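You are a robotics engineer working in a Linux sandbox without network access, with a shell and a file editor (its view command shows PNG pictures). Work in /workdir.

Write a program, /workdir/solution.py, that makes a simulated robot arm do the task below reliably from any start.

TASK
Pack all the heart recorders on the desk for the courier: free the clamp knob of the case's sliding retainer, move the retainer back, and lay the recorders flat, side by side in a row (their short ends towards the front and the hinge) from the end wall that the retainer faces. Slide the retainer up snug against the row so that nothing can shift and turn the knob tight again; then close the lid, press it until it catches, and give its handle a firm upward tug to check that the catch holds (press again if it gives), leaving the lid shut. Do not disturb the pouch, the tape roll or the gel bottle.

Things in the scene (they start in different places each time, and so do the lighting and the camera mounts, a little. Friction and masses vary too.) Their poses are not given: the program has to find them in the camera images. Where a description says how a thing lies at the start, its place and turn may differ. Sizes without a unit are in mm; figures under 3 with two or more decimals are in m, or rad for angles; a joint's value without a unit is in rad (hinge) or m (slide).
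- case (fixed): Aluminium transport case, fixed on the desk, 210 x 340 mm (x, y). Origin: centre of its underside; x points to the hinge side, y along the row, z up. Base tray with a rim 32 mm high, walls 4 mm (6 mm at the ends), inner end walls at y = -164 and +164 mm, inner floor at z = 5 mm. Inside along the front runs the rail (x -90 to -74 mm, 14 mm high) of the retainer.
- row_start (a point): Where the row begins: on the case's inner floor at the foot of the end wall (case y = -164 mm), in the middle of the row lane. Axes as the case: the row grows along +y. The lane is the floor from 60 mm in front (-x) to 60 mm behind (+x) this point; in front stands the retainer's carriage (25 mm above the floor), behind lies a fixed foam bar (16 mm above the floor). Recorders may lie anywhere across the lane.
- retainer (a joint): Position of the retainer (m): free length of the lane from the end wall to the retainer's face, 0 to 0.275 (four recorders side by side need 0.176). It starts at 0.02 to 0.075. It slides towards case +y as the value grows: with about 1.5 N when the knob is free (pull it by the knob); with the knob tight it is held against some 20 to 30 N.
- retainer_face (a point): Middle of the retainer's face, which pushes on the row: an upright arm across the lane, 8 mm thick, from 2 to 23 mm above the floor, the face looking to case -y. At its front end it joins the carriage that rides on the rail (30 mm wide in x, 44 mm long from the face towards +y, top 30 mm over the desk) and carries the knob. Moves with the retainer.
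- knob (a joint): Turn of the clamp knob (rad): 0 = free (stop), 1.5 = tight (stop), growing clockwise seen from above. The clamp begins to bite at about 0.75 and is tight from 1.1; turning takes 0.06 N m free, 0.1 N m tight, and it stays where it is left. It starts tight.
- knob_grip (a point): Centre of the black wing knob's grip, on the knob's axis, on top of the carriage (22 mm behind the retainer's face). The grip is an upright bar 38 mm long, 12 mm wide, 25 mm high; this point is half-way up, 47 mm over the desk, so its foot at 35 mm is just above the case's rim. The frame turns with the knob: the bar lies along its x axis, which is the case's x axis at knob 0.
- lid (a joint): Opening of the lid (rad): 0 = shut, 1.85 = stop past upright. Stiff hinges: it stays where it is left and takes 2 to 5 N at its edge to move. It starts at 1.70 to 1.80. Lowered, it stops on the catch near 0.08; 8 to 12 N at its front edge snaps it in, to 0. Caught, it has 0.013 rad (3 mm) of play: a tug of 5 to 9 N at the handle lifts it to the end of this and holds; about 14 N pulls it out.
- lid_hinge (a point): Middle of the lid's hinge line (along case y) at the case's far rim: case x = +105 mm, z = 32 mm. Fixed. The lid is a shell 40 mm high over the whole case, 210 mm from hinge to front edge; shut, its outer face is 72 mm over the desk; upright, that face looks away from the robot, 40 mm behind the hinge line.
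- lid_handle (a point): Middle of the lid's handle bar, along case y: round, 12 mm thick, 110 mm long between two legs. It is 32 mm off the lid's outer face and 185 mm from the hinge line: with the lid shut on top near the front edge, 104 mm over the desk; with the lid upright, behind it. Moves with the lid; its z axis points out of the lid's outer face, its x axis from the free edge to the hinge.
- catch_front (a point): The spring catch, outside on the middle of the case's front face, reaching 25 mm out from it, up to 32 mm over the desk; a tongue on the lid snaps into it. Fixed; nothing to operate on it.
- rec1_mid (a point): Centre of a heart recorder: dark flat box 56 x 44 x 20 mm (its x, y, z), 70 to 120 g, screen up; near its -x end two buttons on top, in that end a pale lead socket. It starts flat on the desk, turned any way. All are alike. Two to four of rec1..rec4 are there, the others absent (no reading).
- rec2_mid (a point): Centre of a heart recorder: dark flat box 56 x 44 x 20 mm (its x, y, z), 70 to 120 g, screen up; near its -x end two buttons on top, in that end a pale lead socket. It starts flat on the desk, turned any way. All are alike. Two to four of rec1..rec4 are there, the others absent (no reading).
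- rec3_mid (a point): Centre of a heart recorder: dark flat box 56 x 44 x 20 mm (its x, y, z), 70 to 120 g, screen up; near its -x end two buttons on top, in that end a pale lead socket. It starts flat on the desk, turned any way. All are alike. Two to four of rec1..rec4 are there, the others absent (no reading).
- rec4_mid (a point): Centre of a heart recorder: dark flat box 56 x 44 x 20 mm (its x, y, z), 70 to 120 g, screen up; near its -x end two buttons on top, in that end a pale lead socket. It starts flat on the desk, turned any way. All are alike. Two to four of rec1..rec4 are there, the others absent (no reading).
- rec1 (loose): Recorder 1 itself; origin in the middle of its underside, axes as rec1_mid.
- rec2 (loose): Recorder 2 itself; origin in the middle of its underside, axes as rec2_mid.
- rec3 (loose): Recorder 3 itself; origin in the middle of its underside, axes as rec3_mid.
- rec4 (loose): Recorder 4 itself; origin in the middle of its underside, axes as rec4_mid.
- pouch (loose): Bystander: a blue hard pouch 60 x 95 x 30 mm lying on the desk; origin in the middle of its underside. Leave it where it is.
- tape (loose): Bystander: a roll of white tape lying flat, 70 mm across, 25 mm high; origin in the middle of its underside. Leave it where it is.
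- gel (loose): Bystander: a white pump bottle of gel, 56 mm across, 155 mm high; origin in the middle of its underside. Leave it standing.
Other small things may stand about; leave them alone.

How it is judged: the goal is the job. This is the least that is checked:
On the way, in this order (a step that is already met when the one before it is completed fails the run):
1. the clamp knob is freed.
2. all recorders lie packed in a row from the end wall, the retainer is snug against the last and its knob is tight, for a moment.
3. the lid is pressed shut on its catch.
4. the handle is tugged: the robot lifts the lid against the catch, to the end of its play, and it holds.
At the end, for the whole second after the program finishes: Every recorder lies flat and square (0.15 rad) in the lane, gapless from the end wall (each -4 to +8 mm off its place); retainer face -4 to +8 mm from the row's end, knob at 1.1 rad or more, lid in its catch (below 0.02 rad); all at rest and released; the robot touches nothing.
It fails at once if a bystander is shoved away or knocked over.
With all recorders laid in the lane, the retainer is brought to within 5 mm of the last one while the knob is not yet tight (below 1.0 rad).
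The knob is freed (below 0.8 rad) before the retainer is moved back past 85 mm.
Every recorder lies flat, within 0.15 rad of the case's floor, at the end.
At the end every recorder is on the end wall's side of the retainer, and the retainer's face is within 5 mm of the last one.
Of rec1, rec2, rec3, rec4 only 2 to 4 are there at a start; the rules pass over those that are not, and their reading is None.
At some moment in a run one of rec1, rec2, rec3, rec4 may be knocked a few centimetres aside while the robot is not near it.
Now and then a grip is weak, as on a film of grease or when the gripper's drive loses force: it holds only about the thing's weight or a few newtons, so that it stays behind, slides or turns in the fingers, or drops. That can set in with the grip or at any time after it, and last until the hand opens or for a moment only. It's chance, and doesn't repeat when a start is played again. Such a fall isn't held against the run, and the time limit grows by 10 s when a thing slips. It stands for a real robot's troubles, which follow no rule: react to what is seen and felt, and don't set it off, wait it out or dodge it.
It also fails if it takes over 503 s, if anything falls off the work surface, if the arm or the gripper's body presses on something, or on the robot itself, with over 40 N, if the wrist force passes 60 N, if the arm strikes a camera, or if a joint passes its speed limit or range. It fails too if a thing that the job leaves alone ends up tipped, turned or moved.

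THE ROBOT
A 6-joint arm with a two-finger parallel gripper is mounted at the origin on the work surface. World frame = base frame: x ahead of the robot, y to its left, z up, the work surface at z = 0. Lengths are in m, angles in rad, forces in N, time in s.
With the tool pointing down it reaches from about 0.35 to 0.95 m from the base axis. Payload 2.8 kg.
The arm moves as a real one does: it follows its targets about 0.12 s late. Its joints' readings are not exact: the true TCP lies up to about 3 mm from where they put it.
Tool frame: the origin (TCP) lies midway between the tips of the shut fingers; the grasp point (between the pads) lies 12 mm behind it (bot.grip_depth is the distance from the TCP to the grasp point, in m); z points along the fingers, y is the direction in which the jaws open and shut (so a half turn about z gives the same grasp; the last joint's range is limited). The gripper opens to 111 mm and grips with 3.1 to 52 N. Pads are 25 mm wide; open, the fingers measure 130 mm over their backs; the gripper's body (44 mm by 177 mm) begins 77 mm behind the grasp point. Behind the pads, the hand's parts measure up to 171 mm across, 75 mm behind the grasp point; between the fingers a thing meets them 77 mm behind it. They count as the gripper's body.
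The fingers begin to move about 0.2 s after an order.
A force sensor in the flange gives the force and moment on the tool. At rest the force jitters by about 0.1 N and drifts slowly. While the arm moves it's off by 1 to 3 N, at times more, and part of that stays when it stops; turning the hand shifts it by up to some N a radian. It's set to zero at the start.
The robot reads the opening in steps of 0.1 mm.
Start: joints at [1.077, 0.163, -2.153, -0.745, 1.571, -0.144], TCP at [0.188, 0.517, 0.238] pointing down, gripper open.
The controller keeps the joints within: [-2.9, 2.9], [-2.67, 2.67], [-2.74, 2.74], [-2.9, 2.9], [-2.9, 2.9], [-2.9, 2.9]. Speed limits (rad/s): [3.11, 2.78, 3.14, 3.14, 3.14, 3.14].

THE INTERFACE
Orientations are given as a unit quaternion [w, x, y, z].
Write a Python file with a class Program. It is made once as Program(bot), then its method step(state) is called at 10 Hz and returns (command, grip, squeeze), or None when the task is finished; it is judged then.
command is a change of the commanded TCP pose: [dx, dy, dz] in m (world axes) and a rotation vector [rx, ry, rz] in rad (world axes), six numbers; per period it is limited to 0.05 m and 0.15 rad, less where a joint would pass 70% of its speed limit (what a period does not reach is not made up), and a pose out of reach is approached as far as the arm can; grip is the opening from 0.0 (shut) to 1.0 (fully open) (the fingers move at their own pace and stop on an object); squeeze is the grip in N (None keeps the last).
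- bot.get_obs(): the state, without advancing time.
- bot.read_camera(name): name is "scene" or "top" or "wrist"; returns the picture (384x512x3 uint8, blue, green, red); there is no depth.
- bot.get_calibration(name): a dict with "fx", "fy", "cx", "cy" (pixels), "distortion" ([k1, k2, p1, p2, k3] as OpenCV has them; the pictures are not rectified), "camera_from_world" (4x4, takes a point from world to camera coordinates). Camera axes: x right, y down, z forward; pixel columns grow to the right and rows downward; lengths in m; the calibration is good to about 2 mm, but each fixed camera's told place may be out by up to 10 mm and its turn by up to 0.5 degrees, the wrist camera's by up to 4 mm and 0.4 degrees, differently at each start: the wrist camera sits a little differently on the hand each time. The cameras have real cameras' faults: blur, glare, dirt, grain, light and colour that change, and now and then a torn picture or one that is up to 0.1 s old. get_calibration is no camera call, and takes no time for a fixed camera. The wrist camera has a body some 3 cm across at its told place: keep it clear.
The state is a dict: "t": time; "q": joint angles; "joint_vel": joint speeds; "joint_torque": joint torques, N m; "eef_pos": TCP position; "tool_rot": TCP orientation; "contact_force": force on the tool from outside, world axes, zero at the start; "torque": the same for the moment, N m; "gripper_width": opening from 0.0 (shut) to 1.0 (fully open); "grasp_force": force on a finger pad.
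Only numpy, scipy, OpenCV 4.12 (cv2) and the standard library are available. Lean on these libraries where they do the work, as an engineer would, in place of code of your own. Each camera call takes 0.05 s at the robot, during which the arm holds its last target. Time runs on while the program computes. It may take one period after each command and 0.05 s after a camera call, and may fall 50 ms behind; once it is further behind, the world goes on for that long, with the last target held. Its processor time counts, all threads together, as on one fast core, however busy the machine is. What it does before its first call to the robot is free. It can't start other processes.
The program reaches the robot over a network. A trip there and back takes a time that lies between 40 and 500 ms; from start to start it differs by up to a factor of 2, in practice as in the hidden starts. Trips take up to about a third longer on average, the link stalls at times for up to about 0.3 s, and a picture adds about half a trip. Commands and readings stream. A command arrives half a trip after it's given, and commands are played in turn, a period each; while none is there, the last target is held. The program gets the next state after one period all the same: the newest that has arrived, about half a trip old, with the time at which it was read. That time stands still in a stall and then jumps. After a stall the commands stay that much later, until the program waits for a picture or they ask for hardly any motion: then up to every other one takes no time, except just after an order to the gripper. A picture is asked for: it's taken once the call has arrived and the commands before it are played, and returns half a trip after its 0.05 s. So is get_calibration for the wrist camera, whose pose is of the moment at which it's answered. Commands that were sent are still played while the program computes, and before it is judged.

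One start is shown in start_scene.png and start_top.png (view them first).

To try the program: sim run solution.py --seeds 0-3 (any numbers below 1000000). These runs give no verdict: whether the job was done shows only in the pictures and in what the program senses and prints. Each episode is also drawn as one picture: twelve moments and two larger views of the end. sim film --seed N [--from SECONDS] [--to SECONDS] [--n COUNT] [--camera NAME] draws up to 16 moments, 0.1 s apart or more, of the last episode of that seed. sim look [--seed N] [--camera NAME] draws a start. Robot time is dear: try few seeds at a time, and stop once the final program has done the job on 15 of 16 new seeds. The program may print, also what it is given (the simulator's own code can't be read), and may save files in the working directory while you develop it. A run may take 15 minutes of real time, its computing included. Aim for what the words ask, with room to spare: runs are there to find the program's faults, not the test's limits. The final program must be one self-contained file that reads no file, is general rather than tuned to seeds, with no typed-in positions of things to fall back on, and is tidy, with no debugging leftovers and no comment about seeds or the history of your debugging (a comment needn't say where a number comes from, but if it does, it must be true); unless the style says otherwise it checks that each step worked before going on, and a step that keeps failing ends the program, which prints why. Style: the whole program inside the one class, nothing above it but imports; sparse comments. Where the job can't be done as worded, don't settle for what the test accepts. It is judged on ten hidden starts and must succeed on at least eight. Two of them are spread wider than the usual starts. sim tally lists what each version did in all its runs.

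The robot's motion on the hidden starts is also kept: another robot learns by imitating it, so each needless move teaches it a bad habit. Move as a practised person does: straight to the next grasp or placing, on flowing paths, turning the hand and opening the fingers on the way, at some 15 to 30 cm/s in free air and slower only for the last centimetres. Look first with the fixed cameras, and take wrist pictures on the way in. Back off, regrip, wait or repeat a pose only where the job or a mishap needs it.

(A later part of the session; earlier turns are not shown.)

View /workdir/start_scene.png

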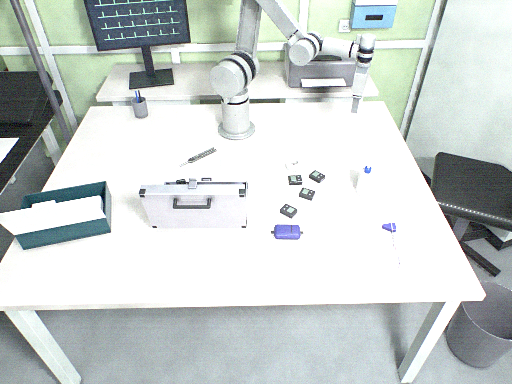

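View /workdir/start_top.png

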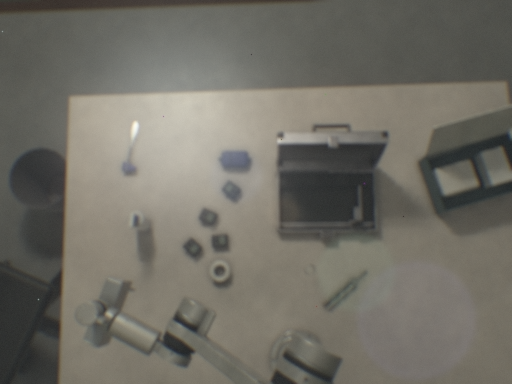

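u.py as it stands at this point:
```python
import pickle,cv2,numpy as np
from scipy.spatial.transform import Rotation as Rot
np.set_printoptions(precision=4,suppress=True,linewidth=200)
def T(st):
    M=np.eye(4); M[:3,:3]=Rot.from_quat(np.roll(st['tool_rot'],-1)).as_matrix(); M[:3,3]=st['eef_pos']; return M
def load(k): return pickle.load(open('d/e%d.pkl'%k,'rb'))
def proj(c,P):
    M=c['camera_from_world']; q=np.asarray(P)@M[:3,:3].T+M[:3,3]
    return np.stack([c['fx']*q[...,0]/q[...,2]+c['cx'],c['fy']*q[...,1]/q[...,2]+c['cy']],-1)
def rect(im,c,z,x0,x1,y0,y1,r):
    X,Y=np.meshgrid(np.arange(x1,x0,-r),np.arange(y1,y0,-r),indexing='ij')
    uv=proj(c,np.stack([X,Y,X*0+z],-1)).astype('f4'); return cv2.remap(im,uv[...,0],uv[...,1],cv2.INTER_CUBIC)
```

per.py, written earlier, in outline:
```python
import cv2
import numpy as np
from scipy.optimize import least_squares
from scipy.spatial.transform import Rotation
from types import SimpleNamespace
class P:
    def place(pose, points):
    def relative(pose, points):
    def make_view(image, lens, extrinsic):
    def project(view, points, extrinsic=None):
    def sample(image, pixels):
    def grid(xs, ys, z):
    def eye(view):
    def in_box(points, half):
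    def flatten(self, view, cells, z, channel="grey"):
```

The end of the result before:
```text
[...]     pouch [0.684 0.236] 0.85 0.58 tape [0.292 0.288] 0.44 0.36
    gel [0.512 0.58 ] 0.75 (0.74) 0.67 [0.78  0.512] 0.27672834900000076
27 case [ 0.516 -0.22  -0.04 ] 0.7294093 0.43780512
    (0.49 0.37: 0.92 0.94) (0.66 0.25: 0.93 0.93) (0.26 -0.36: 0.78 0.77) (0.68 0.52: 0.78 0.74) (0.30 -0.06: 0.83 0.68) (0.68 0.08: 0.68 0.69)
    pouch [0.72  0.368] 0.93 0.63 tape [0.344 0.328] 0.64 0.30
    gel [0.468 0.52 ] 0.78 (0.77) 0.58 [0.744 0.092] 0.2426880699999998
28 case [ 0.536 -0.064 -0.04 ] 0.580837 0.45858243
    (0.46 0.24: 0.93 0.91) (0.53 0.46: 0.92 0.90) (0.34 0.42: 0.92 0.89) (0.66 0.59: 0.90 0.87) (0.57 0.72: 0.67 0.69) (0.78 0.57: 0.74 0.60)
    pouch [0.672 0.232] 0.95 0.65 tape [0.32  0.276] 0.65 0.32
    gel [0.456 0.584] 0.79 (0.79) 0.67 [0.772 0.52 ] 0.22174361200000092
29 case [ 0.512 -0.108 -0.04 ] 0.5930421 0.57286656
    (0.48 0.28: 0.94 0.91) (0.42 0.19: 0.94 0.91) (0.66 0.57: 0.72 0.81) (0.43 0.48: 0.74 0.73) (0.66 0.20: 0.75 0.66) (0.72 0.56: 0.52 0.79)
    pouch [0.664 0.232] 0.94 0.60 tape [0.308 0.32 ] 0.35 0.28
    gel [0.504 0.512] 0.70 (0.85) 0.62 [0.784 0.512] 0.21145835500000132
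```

```bash
cd /workdir; sed -i '/^    CELL=0.004/d' per.py; cat >> per.py <<'E'

    CELL=0.004

    @staticmethod
    def outline(segments, spacing):
        """Points and tangents along edges; an edge has its brighter side on the left, seen from above."""
        rows = []
        for a, b in np.array(segments, float):
            length = np.linalg.norm(b - a)
            n = max(2, round(length / spacing))
            rows += [np.r_[a + (b - a) * (i + 0.5) / n, (b - a) / length] for i in range(n)]
        return np.array(rows)

    def contrast(self, view, edges, gap, poses):
        """How well the edges show in the picture (-1 to 1), for each of the poses."""
        across = gap * np.cross([0, 0, 1], edges[:, 3:])
        points = np.r_[edges[:, :3] + across, edges[:, :3] - across]
        scores = np.empty(len(poses))
        for yaw in np.unique(poses[:, 2]):
            same = poses[:, 2] == yaw
            world = self.place([0, 0, yaw], points) + poses[same, None] * [1, 1, 0]
            bright, dark = np.split(self.sample(view.grey, self.project(view, world)), 2, axis=1)
            scores[same] = np.nan_to_num(np.tanh((bright - dark) / (0.1 * (bright + dark) + 2))).mean(1)
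        return scores

    def search(self, view, edges, gap, centre, span, step):
        axes = [c + d * np.arange(-round(s / d), round(s / d) + 1) for c, s, d in zip(centre, span, step)]
        poses = np.stack(np.meshgrid(*axes), -1).reshape(-1, 3)
        scores = self.contrast(view, edges, gap, poses)
        return poses[scores.argmax()], scores.max()

    def snap(self, view, pixels, ahead, reach):
        """Nearest dark-to-bright step across each projected edge point."""
        along = ahead - pixels
        normal = np.c_[along[:, 1], -along[:, 0]] / np.linalg.norm(along, axis=1, keepdims=True)
        offsets = np.arange(-reach - 1, reach + 1.01, 0.25)
        profile = self.sample(view.grey, pixels[:, None] + offsets[:, None] * normal[:, None])
        seen = np.isfinite(profile).all(1)
        profile = np.nan_to_num(profile)
        rise = profile[:, 6:] - profile[:, :-6]
        offsets = offsets[3:-3]
        best = (rise * np.exp(-0.5 * (offsets / reach) ** 2))[:, 1:-1].argmax(1) + 1
        near = np.abs(offsets - offsets[best, None]) < 1.1
        height = rise[np.arange(len(rise)), best]
        mass = np.maximum(rise - 0.5 * height[:, None], 0) * near + 1e-9
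        shift = (mass * offsets).sum(1) / mass.sum(1)
        weight = np.clip(height / (0.1 * profile.mean(1) + 2) - 0.2, 0, 1) * seen
        return pixels + shift[:, None] * normal, normal, weight, seen

    def fit(self, view, edges, to_pixels, start, sigma, reaches):
        """Parameters that lay the edges on the picture's, and the share of visible edge points that agree."""
        points, ahead = edges[:, :3], edges[:, :3] + 0.001 * edges[:, 3:]
        params = np.array(start, float)
        for reach in reaches:
            found, normal, weight, seen = self.snap(view, to_pixels(params, points), to_pixels(params, ahead), reach)
            misfit = lambda p: ((to_pixels(p, points) - found) * normal).sum(1)
            params = least_squares(lambda p: np.r_[misfit(p) * weight, (p - start) / sigma], params,
                                   loss="cauchy", f_scale=0.25 * reach, x_scale=sigma, max_nfev=8).x
        agree = (np.abs(misfit(params)) < 1) & (weight > 0.2)
        return params, agree.sum() / max(seen.sum(), 0.3 * len(seen))

    @staticmethod
    def stripe(a, b, width, z):
        """Both edges of a bright stripe (a dark one if the width is negative)."""
        a, b = np.array([*a, z]), np.array([*b, z])
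        side = np.cross([0, 0, 1], b - a) / np.linalg.norm(b - a) * width / 2
        return [(a - side, b - side), (b + side, a + side)]

    @staticmethod
    def loop(corners, z):
        """Edges of a polygon that is bright inside when its corners run anticlockwise."""
        return [((*a, z), (*b, z)) for a, b in zip(corners, np.roll(corners, -1, 0))]
E
cat > t3.py <<'E'
from u import *
from per import *
import time
p=P()
def rough(top):
    seg=p.loop([(-.105,-.17),(-.105,.17),(.1,.17),(.1,-.17)],.015)
    seg=[seg[0],seg[1],seg[3]]+[((-.072,-.15,.014),(-.072,.15,.014))]
    e=p.outline(seg,0.02)
    c,s=p.search(top,e,0.014,[0.55,-0.05,0],[0.2,0.45,0.42],[0.012,0.012,0.07])
    return p.search(top,e,0.008,c,[0.016,0.016,0.09],[0.004,0.004,0.015]),s
if __name__=='__main__':
  A=[]
  for k in range(30):
    o=pickle.load(open('d/s%d.pkl'%k,'rb'))
    top,sc=[p.make_view(o[n][0],o[n+'_c'],o[n+'_c']['camera_from_world']) for n in ('top','scene')]
    t0=time.process_time()
    (c,s),s0=rough(top); print(k,c,s,s0,time.process_time()-t0)
    g=p.place(c,p.grid(np.arange(.26,-.16,-.0015),np.arange(.24,-.24,-.0015),0.03))
    im=cv2.remap(o['top'][0],p.project(top,g).astype('f4'),None,cv2.INTER_CUBIC)
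    cv2.rectangle(im,(47,103),(273,243),(0,0,255)); A.append(im)
  cv2.imwrite('d/a.png',np.vstack([np.hstack(A[i:i+6]) for i in range(0,30,6)]))
E
python3 t3.py
```

View /workdir/d/a.png

```text
0 [ 0.506 -0.19  -0.11 ] 0.807033121585846 0.8267573714256287 0.44537363799999996
1 [ 0.486 -0.166  0.1  ] 0.885631799697876 0.9103009104728699 0.39007349300000027
2 [ 0.506 -0.19  -0.12 ] 0.8646455407142639 0.8881920576095581 0.37712150099999997
3 [ 0.478 -0.234  0.045] 0.8421091437339783 0.8465896844863892 0.3865428559999997
4 [ 0.534 -0.054 -0.125] 0.8865634202957153 0.8917312622070312 0.44336778999999993
5 [ 0.526 -0.082 -0.055] 0.8704964518547058 0.8928874731063843 0.43856922900000006
6 [ 0.498 -0.198 -0.04 ] 0.9223854541778564 0.9406923651695251 0.38517593199999967
7 [ 0.474 -0.174 -0.055] 0.8338358998298645 0.8657408952713013 0.5117544050000005
8 [ 0.506 -0.146  0.07 ] 0.8785849809646606 0.9170697927474976 0.47550064499999944
9 [ 0.522 -0.146  0.075] 0.8697383403778076 0.8918179869651794 0.43906954200000037
10 [ 0.474 -0.238 -0.08 ] 0.8749504089355469 0.9044322371482849 0.40879441899999946
11 [ 0.466 -0.218 -0.125] 0.8187322020530701 0.8624315857887268 0.4033141010000003
12 [ 0.514 -0.082 -0.07 ] 0.6124798059463501 0.7253784537315369 0.45089222100000015
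13 [ 0.534 -0.114 -0.05 ] 0.8684068322181702 0.9106807708740234 0.4434136319999995
14 [ 0.51  -0.226  0.11 ] 0.7781988382339478 0.7879893779754639 0.42999992900000006
15 [ 0.498 -0.166 -0.065] 0.6204102635383606 0.7660718560218811 0.39911901299999997
16 [ 0.482 -0.21  -0.055] 0.7727774381637573 0.8503161072731018 0.4348858540000009
17 [ 0.506 -0.13  -0.04 ] 0.8638253808021545 0.9011672139167786 0.41492404599999944
18 [ 0.482 -0.198 -0.125] 0.9026495218276978 0.9175797700881958 0.3885753489999999
19 [ 0.514 -0.134 -0.095] 0.7449482679367065 0.7752507328987122 0.37512500899999957
20 [ 0.51  -0.126 -0.015] 0.9268932342529297 0.9567689299583435 0.3842538040000001
21 [ 0.506 -0.186 -0.085] 0.8713290691375732 0.8777636289596558 0.36102135700000026
22 [ 0.462 -0.198  0.025] 0.77175372838974 0.857689619064331 0.37117132899999916
23 [ 0.594 -0.178 -0.155] 0.5742940902709961 0.7312991619110107 0.40877981300000066
24 [ 0.482 -0.222 -0.015] 0.8300281167030334 0.8546707630157471 0.39223846600000023
25 [ 0.474 -0.13   0.   ] 0.6175872087478638 0.7023850083351135 0.4787618739999999
26 [ 0.506 -0.122  0.03 ] 0.9150014519691467 0.9424391388893127 0.4501405699999985
27 [ 0.486 -0.214 -0.03 ] 0.872971773147583 0.8972955942153931 0.679955142999999
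28 [ 0.566 -0.07  -0.07 ] 0.6479790806770325 0.7425957918167114 0.7620978259999998
29 [ 0.51  -0.102 -0.04 ] 0.8259442448616028 0.879923939704895 0.5137789589999997
```

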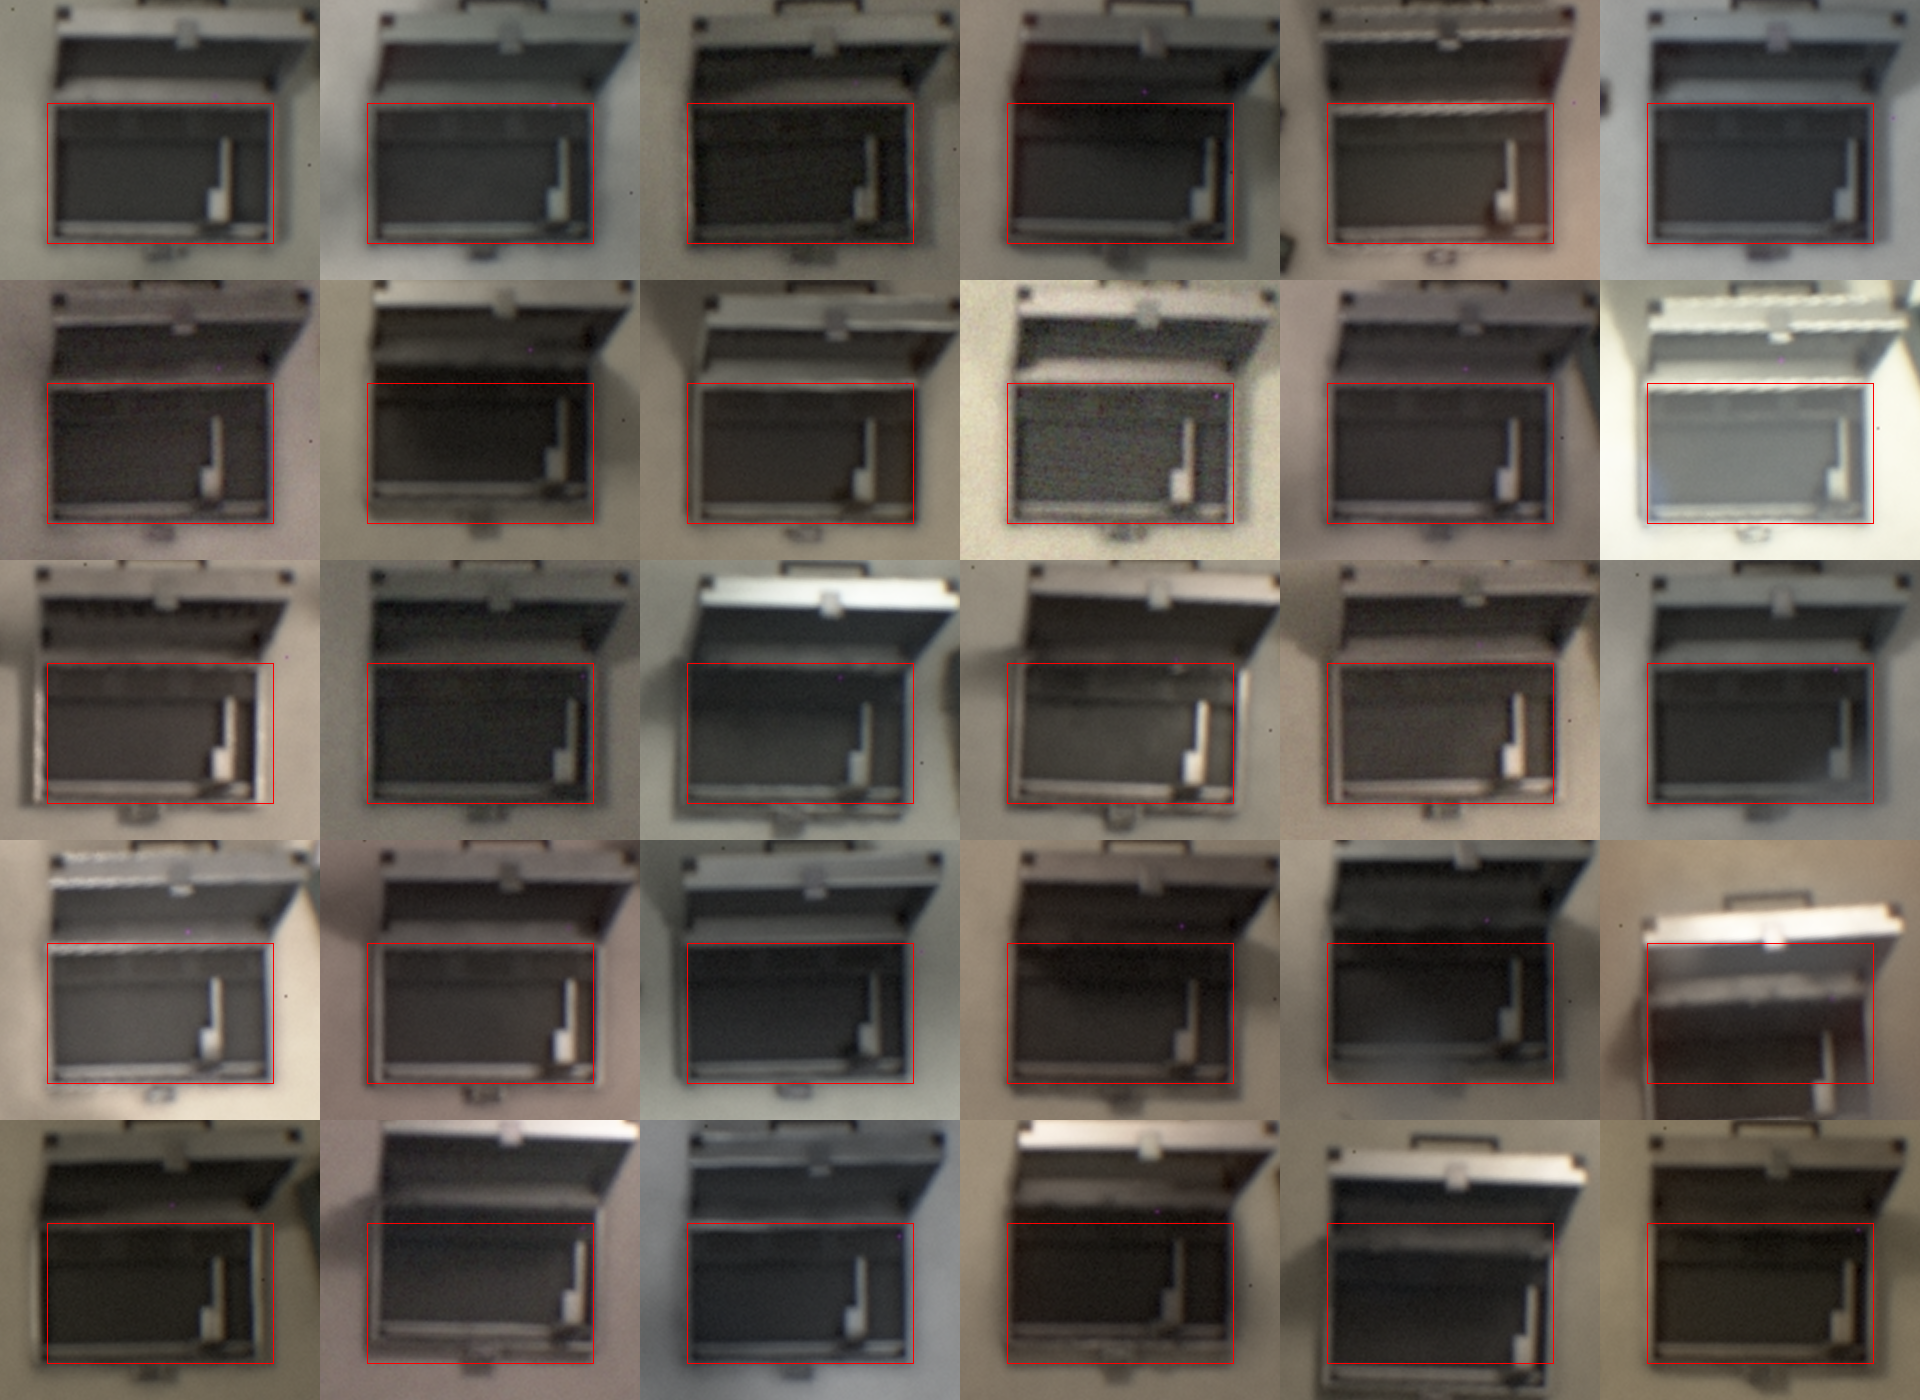

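```bash
cd /workdir; cat >> per.py <<'E'

    @staticmethod
    def on_lid(angle, along, out, y=0.0):
        """Case coordinates of a lid point, given by its distance from the hinge and its height over the lid's rim."""
        c, s = np.cos(angle), np.sin(angle)
        return np.array([0.105 - along * c + out * s, y, 0.032 + along * s + out * c])
E
python3 - <<'E'
s=open('/workdir/t3.py').read()
a=s.index('    seg=p.loop'); b=s.index("if __name__")
s=s[:a]+'''    lx,_,lz=p.on_lid(1.75,.21,0); hx,_,hz=p.on_lid(1.75,.185,.072)
    seg=p.loop([(.1,-.164),(-.101,-.164),(-.101,.164),(.1,.164)],.032)
    seg=[seg[0],seg[2]]+[((-.074,-.08,.014),(-.074,.15,.014)),((lx,.15,lz),(lx,-.15,lz))]
    e=p.outline(seg+p.stripe((hx,-.05),(hx,.05),-.012,hz),0.02)
    c,s=p.search(top,e,0.012,[0.55,-0.05,0],[0.2,0.42,0.4],[0.01,0.015,0.08])
    e=p.outline(seg[:2]+p.stripe((-.082,-.08),(-.082,.15),.016,.014)+[((-.101,-.15,.032),(-.101,.15,.032))],0.008)
    return p.search(top,e,0.005,c,[0.018,0.018,0.09],[0.003,0.003,0.015]),s
'''+s[b:]
open('/workdir/t3.py','w').write(s)
E
python3 t3.py
```

View /workdir/d/a.png

```text
0 [ 0.504 -0.191 -0.13 ] 0.7741681933403015 0.9518271684646606 0.46013958200000005
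1 [ 0.484 -0.167  0.095] 0.8700950741767883 0.9377975463867188 0.4369876429999999
2 [ 0.506 -0.188 -0.095] 0.8396602869033813 0.9306211471557617 0.4604568950000001
3 [ 0.477 -0.233  0.   ] 0.8158108592033386 0.9443145394325256 0.4012416510000003
4 [ 0.533 -0.053 -0.115] 0.779666543006897 0.9257479310035706 0.4212878629999999
5 [ 0.526 -0.083 -0.065] 0.8333204984664917 0.9362478256225586 0.39776116100000003
6 [ 0.497 -0.197 -0.045] 0.8164933323860168 0.9253351092338562 0.38250653400000045
7 [ 0.506 -0.173 -0.05 ] 0.8050292730331421 0.9192536473274231 0.43805934099999977
8 [ 0.506 -0.161  0.065] 0.7857299447059631 0.8554344177246094 0.40734510099999977
9 [ 0.52  -0.146  0.05 ] 0.8238266110420227 0.9747596383094788 0.4602389579999997
10 [ 0.473 -0.236 -0.095] 0.8488232493400574 0.9030952453613281 0.44122406199999986
11 [ 0.466 -0.212 -0.115] 0.7141290903091431 0.8341853022575378 0.4567757480000001
12 [ 0.517 -0.065 -0.08 ] 0.7556963562965393 0.8887202143669128 0.43563976500000035
13 [ 0.533 -0.113 -0.065] 0.8454233407974243 0.9284283518791199 0.4460304829999995
14 [ 0.504 -0.221  0.11 ] 0.8001291155815125 0.9171576499938965 0.43015578799999954
15 [ 0.497 -0.179 -0.095] 0.6411917209625244 0.90809565782547 0.36982691699999926
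16 [ 0.481 -0.224 -0.065] 0.7560327649116516 0.8760127425193787 0.3433284669999992
17 [ 0.506 -0.128 -0.035] 0.7927716970443726 0.9480697512626648 0.35566298299999843
18 [ 0.48  -0.197 -0.125] 0.7966049313545227 0.9197531938552856 0.35834071000000023
19 [ 0.51  -0.149 -0.095] 0.7493733167648315 0.9261621832847595 0.42758608299999956
20 [ 0.516 -0.122  0.015] 0.8123509883880615 0.9496665000915527 0.4241005419999997
21 [ 0.503 -0.185 -0.115] 0.8184249401092529 0.8895053863525391 0.44635881600000005
22 [ 0.49  -0.194  0.015] 0.7039929032325745 0.9395613670349121 0.35034279400000123
23 [ 0.51  -0.164 -0.095] 0.6204700469970703 0.8532108664512634 0.3366211960000012
24 [ 0.483 -0.2    0.   ] 0.8491500020027161 0.9529927372932434 0.35312202300000095
25 [ 0.504 -0.143  0.   ] 0.7056211233139038 0.9405955672264099 0.35421911500000114
26 [ 0.507 -0.116  0.035] 0.8306189775466919 0.8920665979385376 0.36651860999999997
27 [ 0.519 -0.212 -0.02 ] 0.7915250062942505 0.8902298808097839 0.33792077200000037
28 [ 0.53  -0.065 -0.095] 0.7182201147079468 0.9565419554710388 0.3537398749999987
29 [ 0.507 -0.101 -0.05 ] 0.8556410074234009 0.8840240836143494 0.35998444700000043
```

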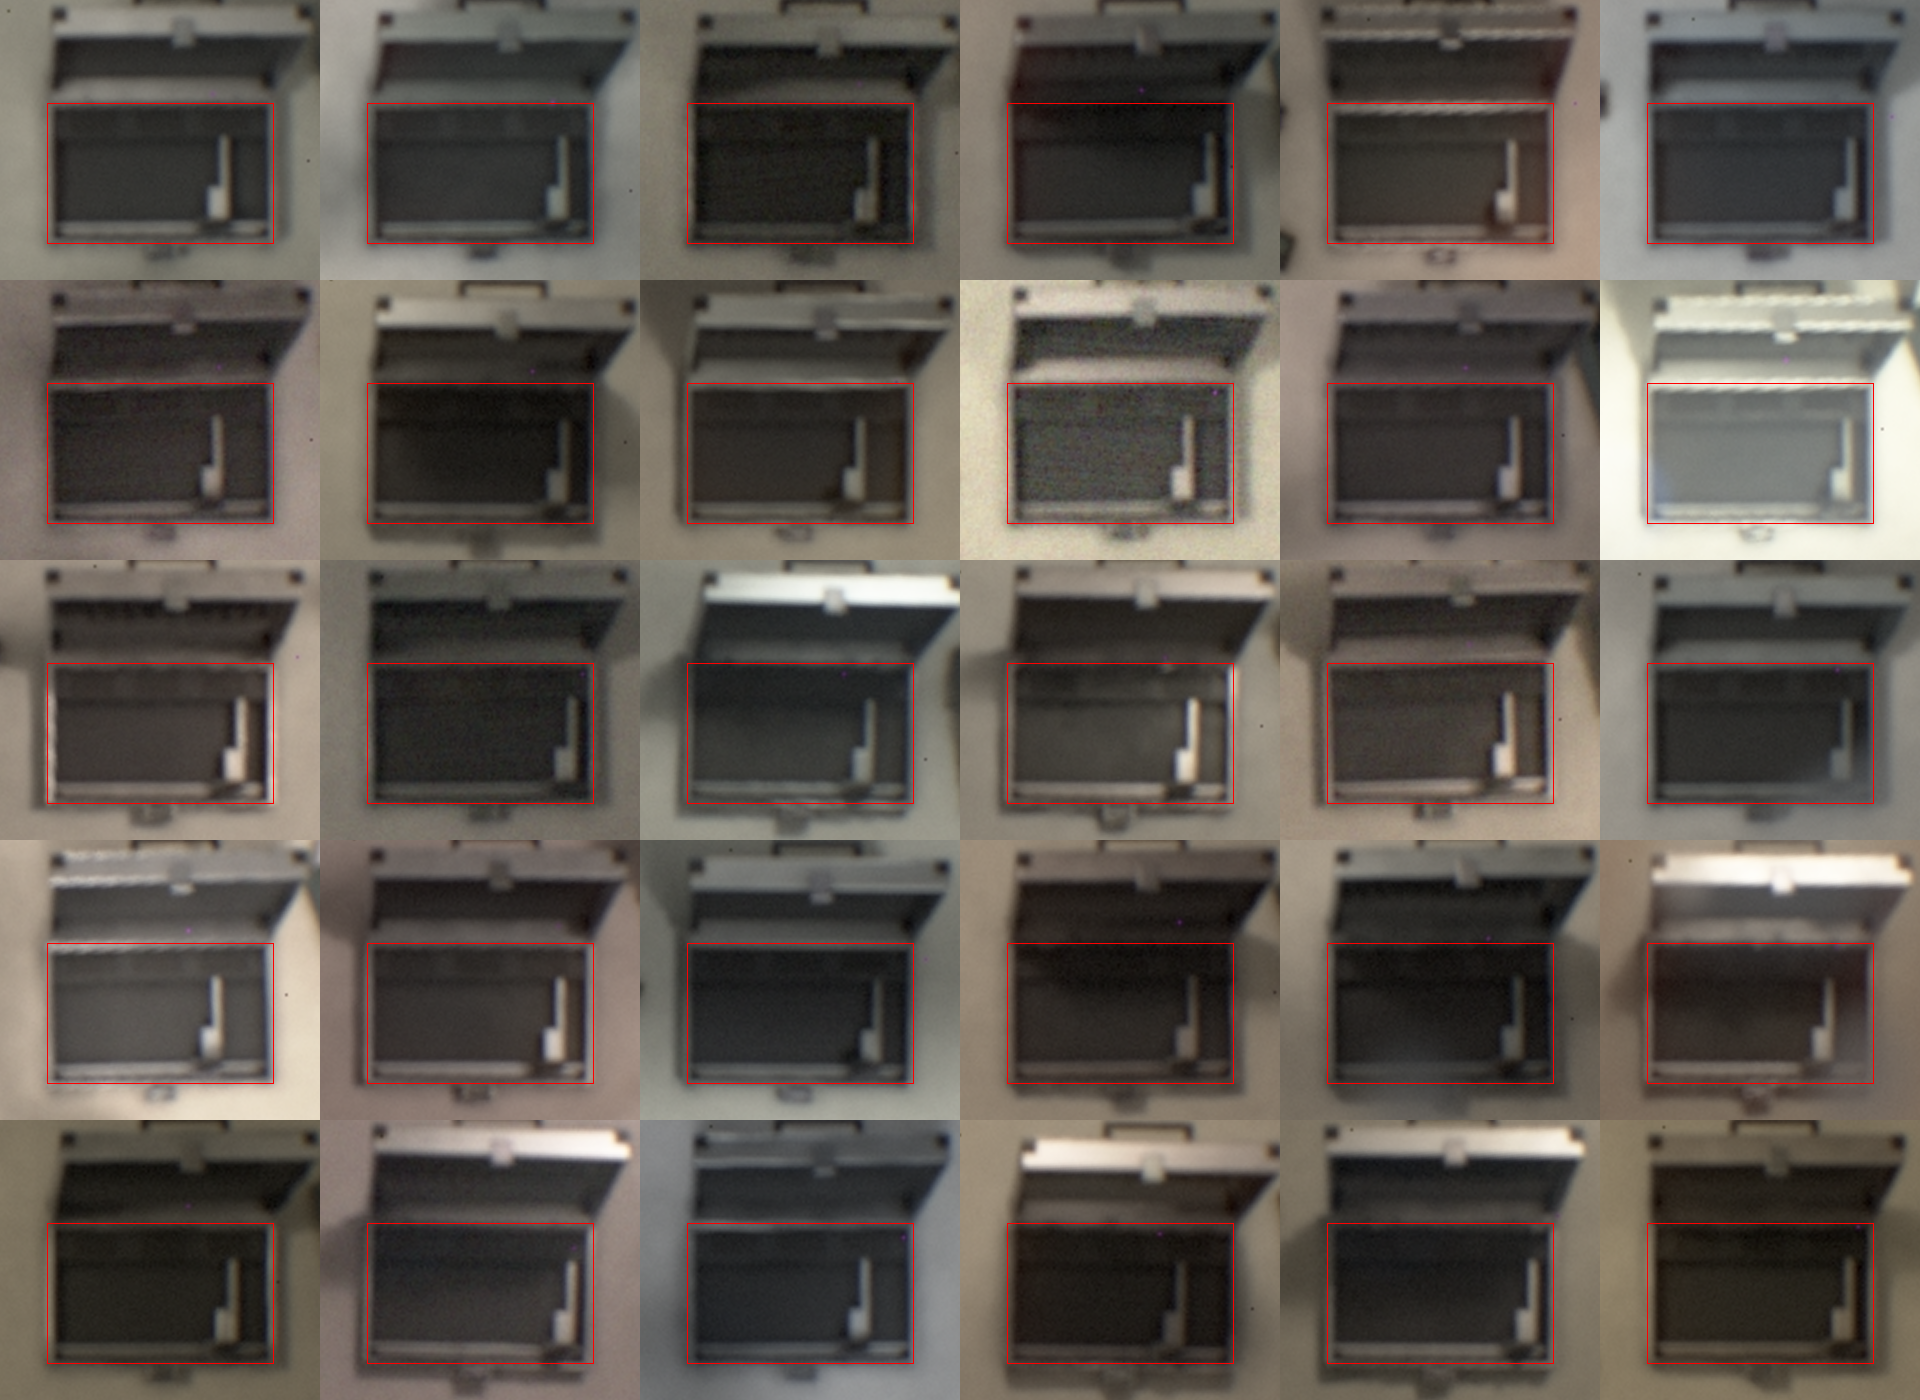

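```bash
cd /workdir; cat > t4.py <<'E'
from u import *
from per import *
from t3 import rough
p=P()
o=pickle.load(open('d/s0.pkl','rb')); MOUNT=o['wrist_c']['camera_from_world']@T(o['st']); LENS=o['wrist_c']
def shift(m):
    D=np.eye(4); D[:3,:3]=Rot.from_rotvec(m[3:]).as_matrix(); D[:3,3]=m[:3]
    C=np.eye(4); C[:3,3]=np.linalg.inv(MOUNT)[:3,3]
    return MOUNT@C@np.linalg.inv(D)@np.linalg.inv(C)
def mask(v,w):
    v.grey[280:]=np.nan
    for s in (-1,1):
        pts=np.array([[x,s*(w/2+y),z] for x in(-.017,.017) for y,z in [(-.004,.004),(.014,.004),(-.004,-.08),(.02,-.07)]]+[[.02,s*(w/2+.045),-.075],[.02,s*(w/2+.045),-.09]])
        m=np.zeros(v.grey.shape,'u1')
        for q in (pts[:-2],np.r_[pts[-2:],pts[[7,6]]]): cv2.fillConvexPoly(m,cv2.convexHull(p.project(v,q,MOUNT).astype('i4')),1)
        v.grey[m>0]=np.nan
def case_edges():
    seg=p.loop([(.09,-.164),(-.095,-.164),(-.095,.164),(.09,.164)],.032)
    return p.outline([seg[0],seg[2],((-.101,-.15,.032),(-.101,.15,.032))]+p.stripe((-.082,-.15),(-.082,.15),.016,.014),0.005)
if __name__=='__main__':
  A=[];S={}
  for k in range(2,6):
    l,pics=load(k); top=p.make_view(pics[0][1],pics[0][2],pics[0][2]['camera_from_world']); (c,_),_=rough(top); print(k,c)
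    e=case_edges(); row=[]; S[k]=[]
    for x in pics[4:]:
        v=p.make_view(x[1],LENS,MOUNT@np.linalg.inv(T(x[4]))); mask(v,x[4]['gripper_width']*.111)
        c1,s=p.search(v,e[::2],0.003,c,[.03,.03,.06],[.003,.003,.015])
        c2,q=p.fit(v,e,lambda q,pts:p.project(v,p.place(q,pts)+[0,0,q[3]]),np.r_[c1,0],[.01,.01,.05,.003],[3,2])
        print('   ',c1,s,c2,q); S[k].append((v,T(x[4]),c2))
        g=p.place(c2,p.grid(np.arange(.12,-.14,-.0005),np.arange(.0,-.19,-.0005),0.028+c2[3]))
        im=cv2.remap(x[1],p.project(v,g).astype('f4'),None,cv2.INTER_CUBIC)
        for X in range(-120,121,20): cv2.line(im,(0,(120-X)*2),(8,(120-X)*2),(0,0,255)); cv2.putText(im,str(X),(10,(120-X)*2+4),0,.4,(0,0,255))
        row.append(im)
    A.append(np.hstack(row))
  cv2.imwrite('d/a.png',np.vstack([np.hstack(A[:2]),np.hstack(A[2:])])); pickle.dump(S,open('d/S.pkl','wb'))
E
python3 t4.py
```

View /workdir/d/a.png

```text
2 [ 0.506 -0.188 -0.095]
    [ 0.494 -0.185 -0.095] 0.6778404116630554 [ 0.4931 -0.1861 -0.098  -0.0014] 0.9104477611940298
    [ 0.491 -0.185 -0.08 ] 0.5764109492301941 [ 0.4917 -0.1859 -0.0976 -0.0016] 0.8994082840236687
    [ 0.488 -0.188 -0.095] 0.48191502690315247 [ 0.4876 -0.1894 -0.0925 -0.0018] 0.9541984732824428
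3 [ 0.477 -0.233  0.   ]
    [ 0.48  -0.218  0.015] 0.7131986618041992 [ 0.4811 -0.2192  0.0233 -0.0014] 1.0
    [ 0.48  -0.218  0.03 ] 0.6601668000221252 [ 0.4792 -0.2208  0.0233 -0.0009] 0.9010989010989011
    [ 0.477 -0.218  0.045] 0.5063443779945374 [ 0.4773 -0.2192  0.0293  0.0001] 0.952755905511811
4 [ 0.533 -0.053 -0.115]
    [ 0.539 -0.053 -0.1  ] 0.6309561133384705 [ 0.5405 -0.053  -0.0961 -0.0017] 0.875
    [ 0.539 -0.056 -0.1  ] 0.25706955790519714 [ 0.5379 -0.0527 -0.0928 -0.0007] 0.8255813953488372
    [ 0.539 -0.053 -0.085] 0.7801441550254822 [ 0.5361 -0.0514 -0.0884 -0.0028] 0.9579439252336449
5 [ 0.526 -0.083 -0.065]
    [ 0.529 -0.086 -0.05 ] 0.7103851437568665 [ 0.5288 -0.0847 -0.0518 -0.0047] 0.9018691588785047
    [ 0.526 -0.083 -0.02 ] 0.32211318612098694 [ 0.5274 -0.0822 -0.0545 -0.0056] 0.7837837837837838
    [ 0.529 -0.08  -0.05 ] 0.811459481716156 [ 0.5293 -0.0808 -0.0466 -0.0019] 0.9855072463768116
```

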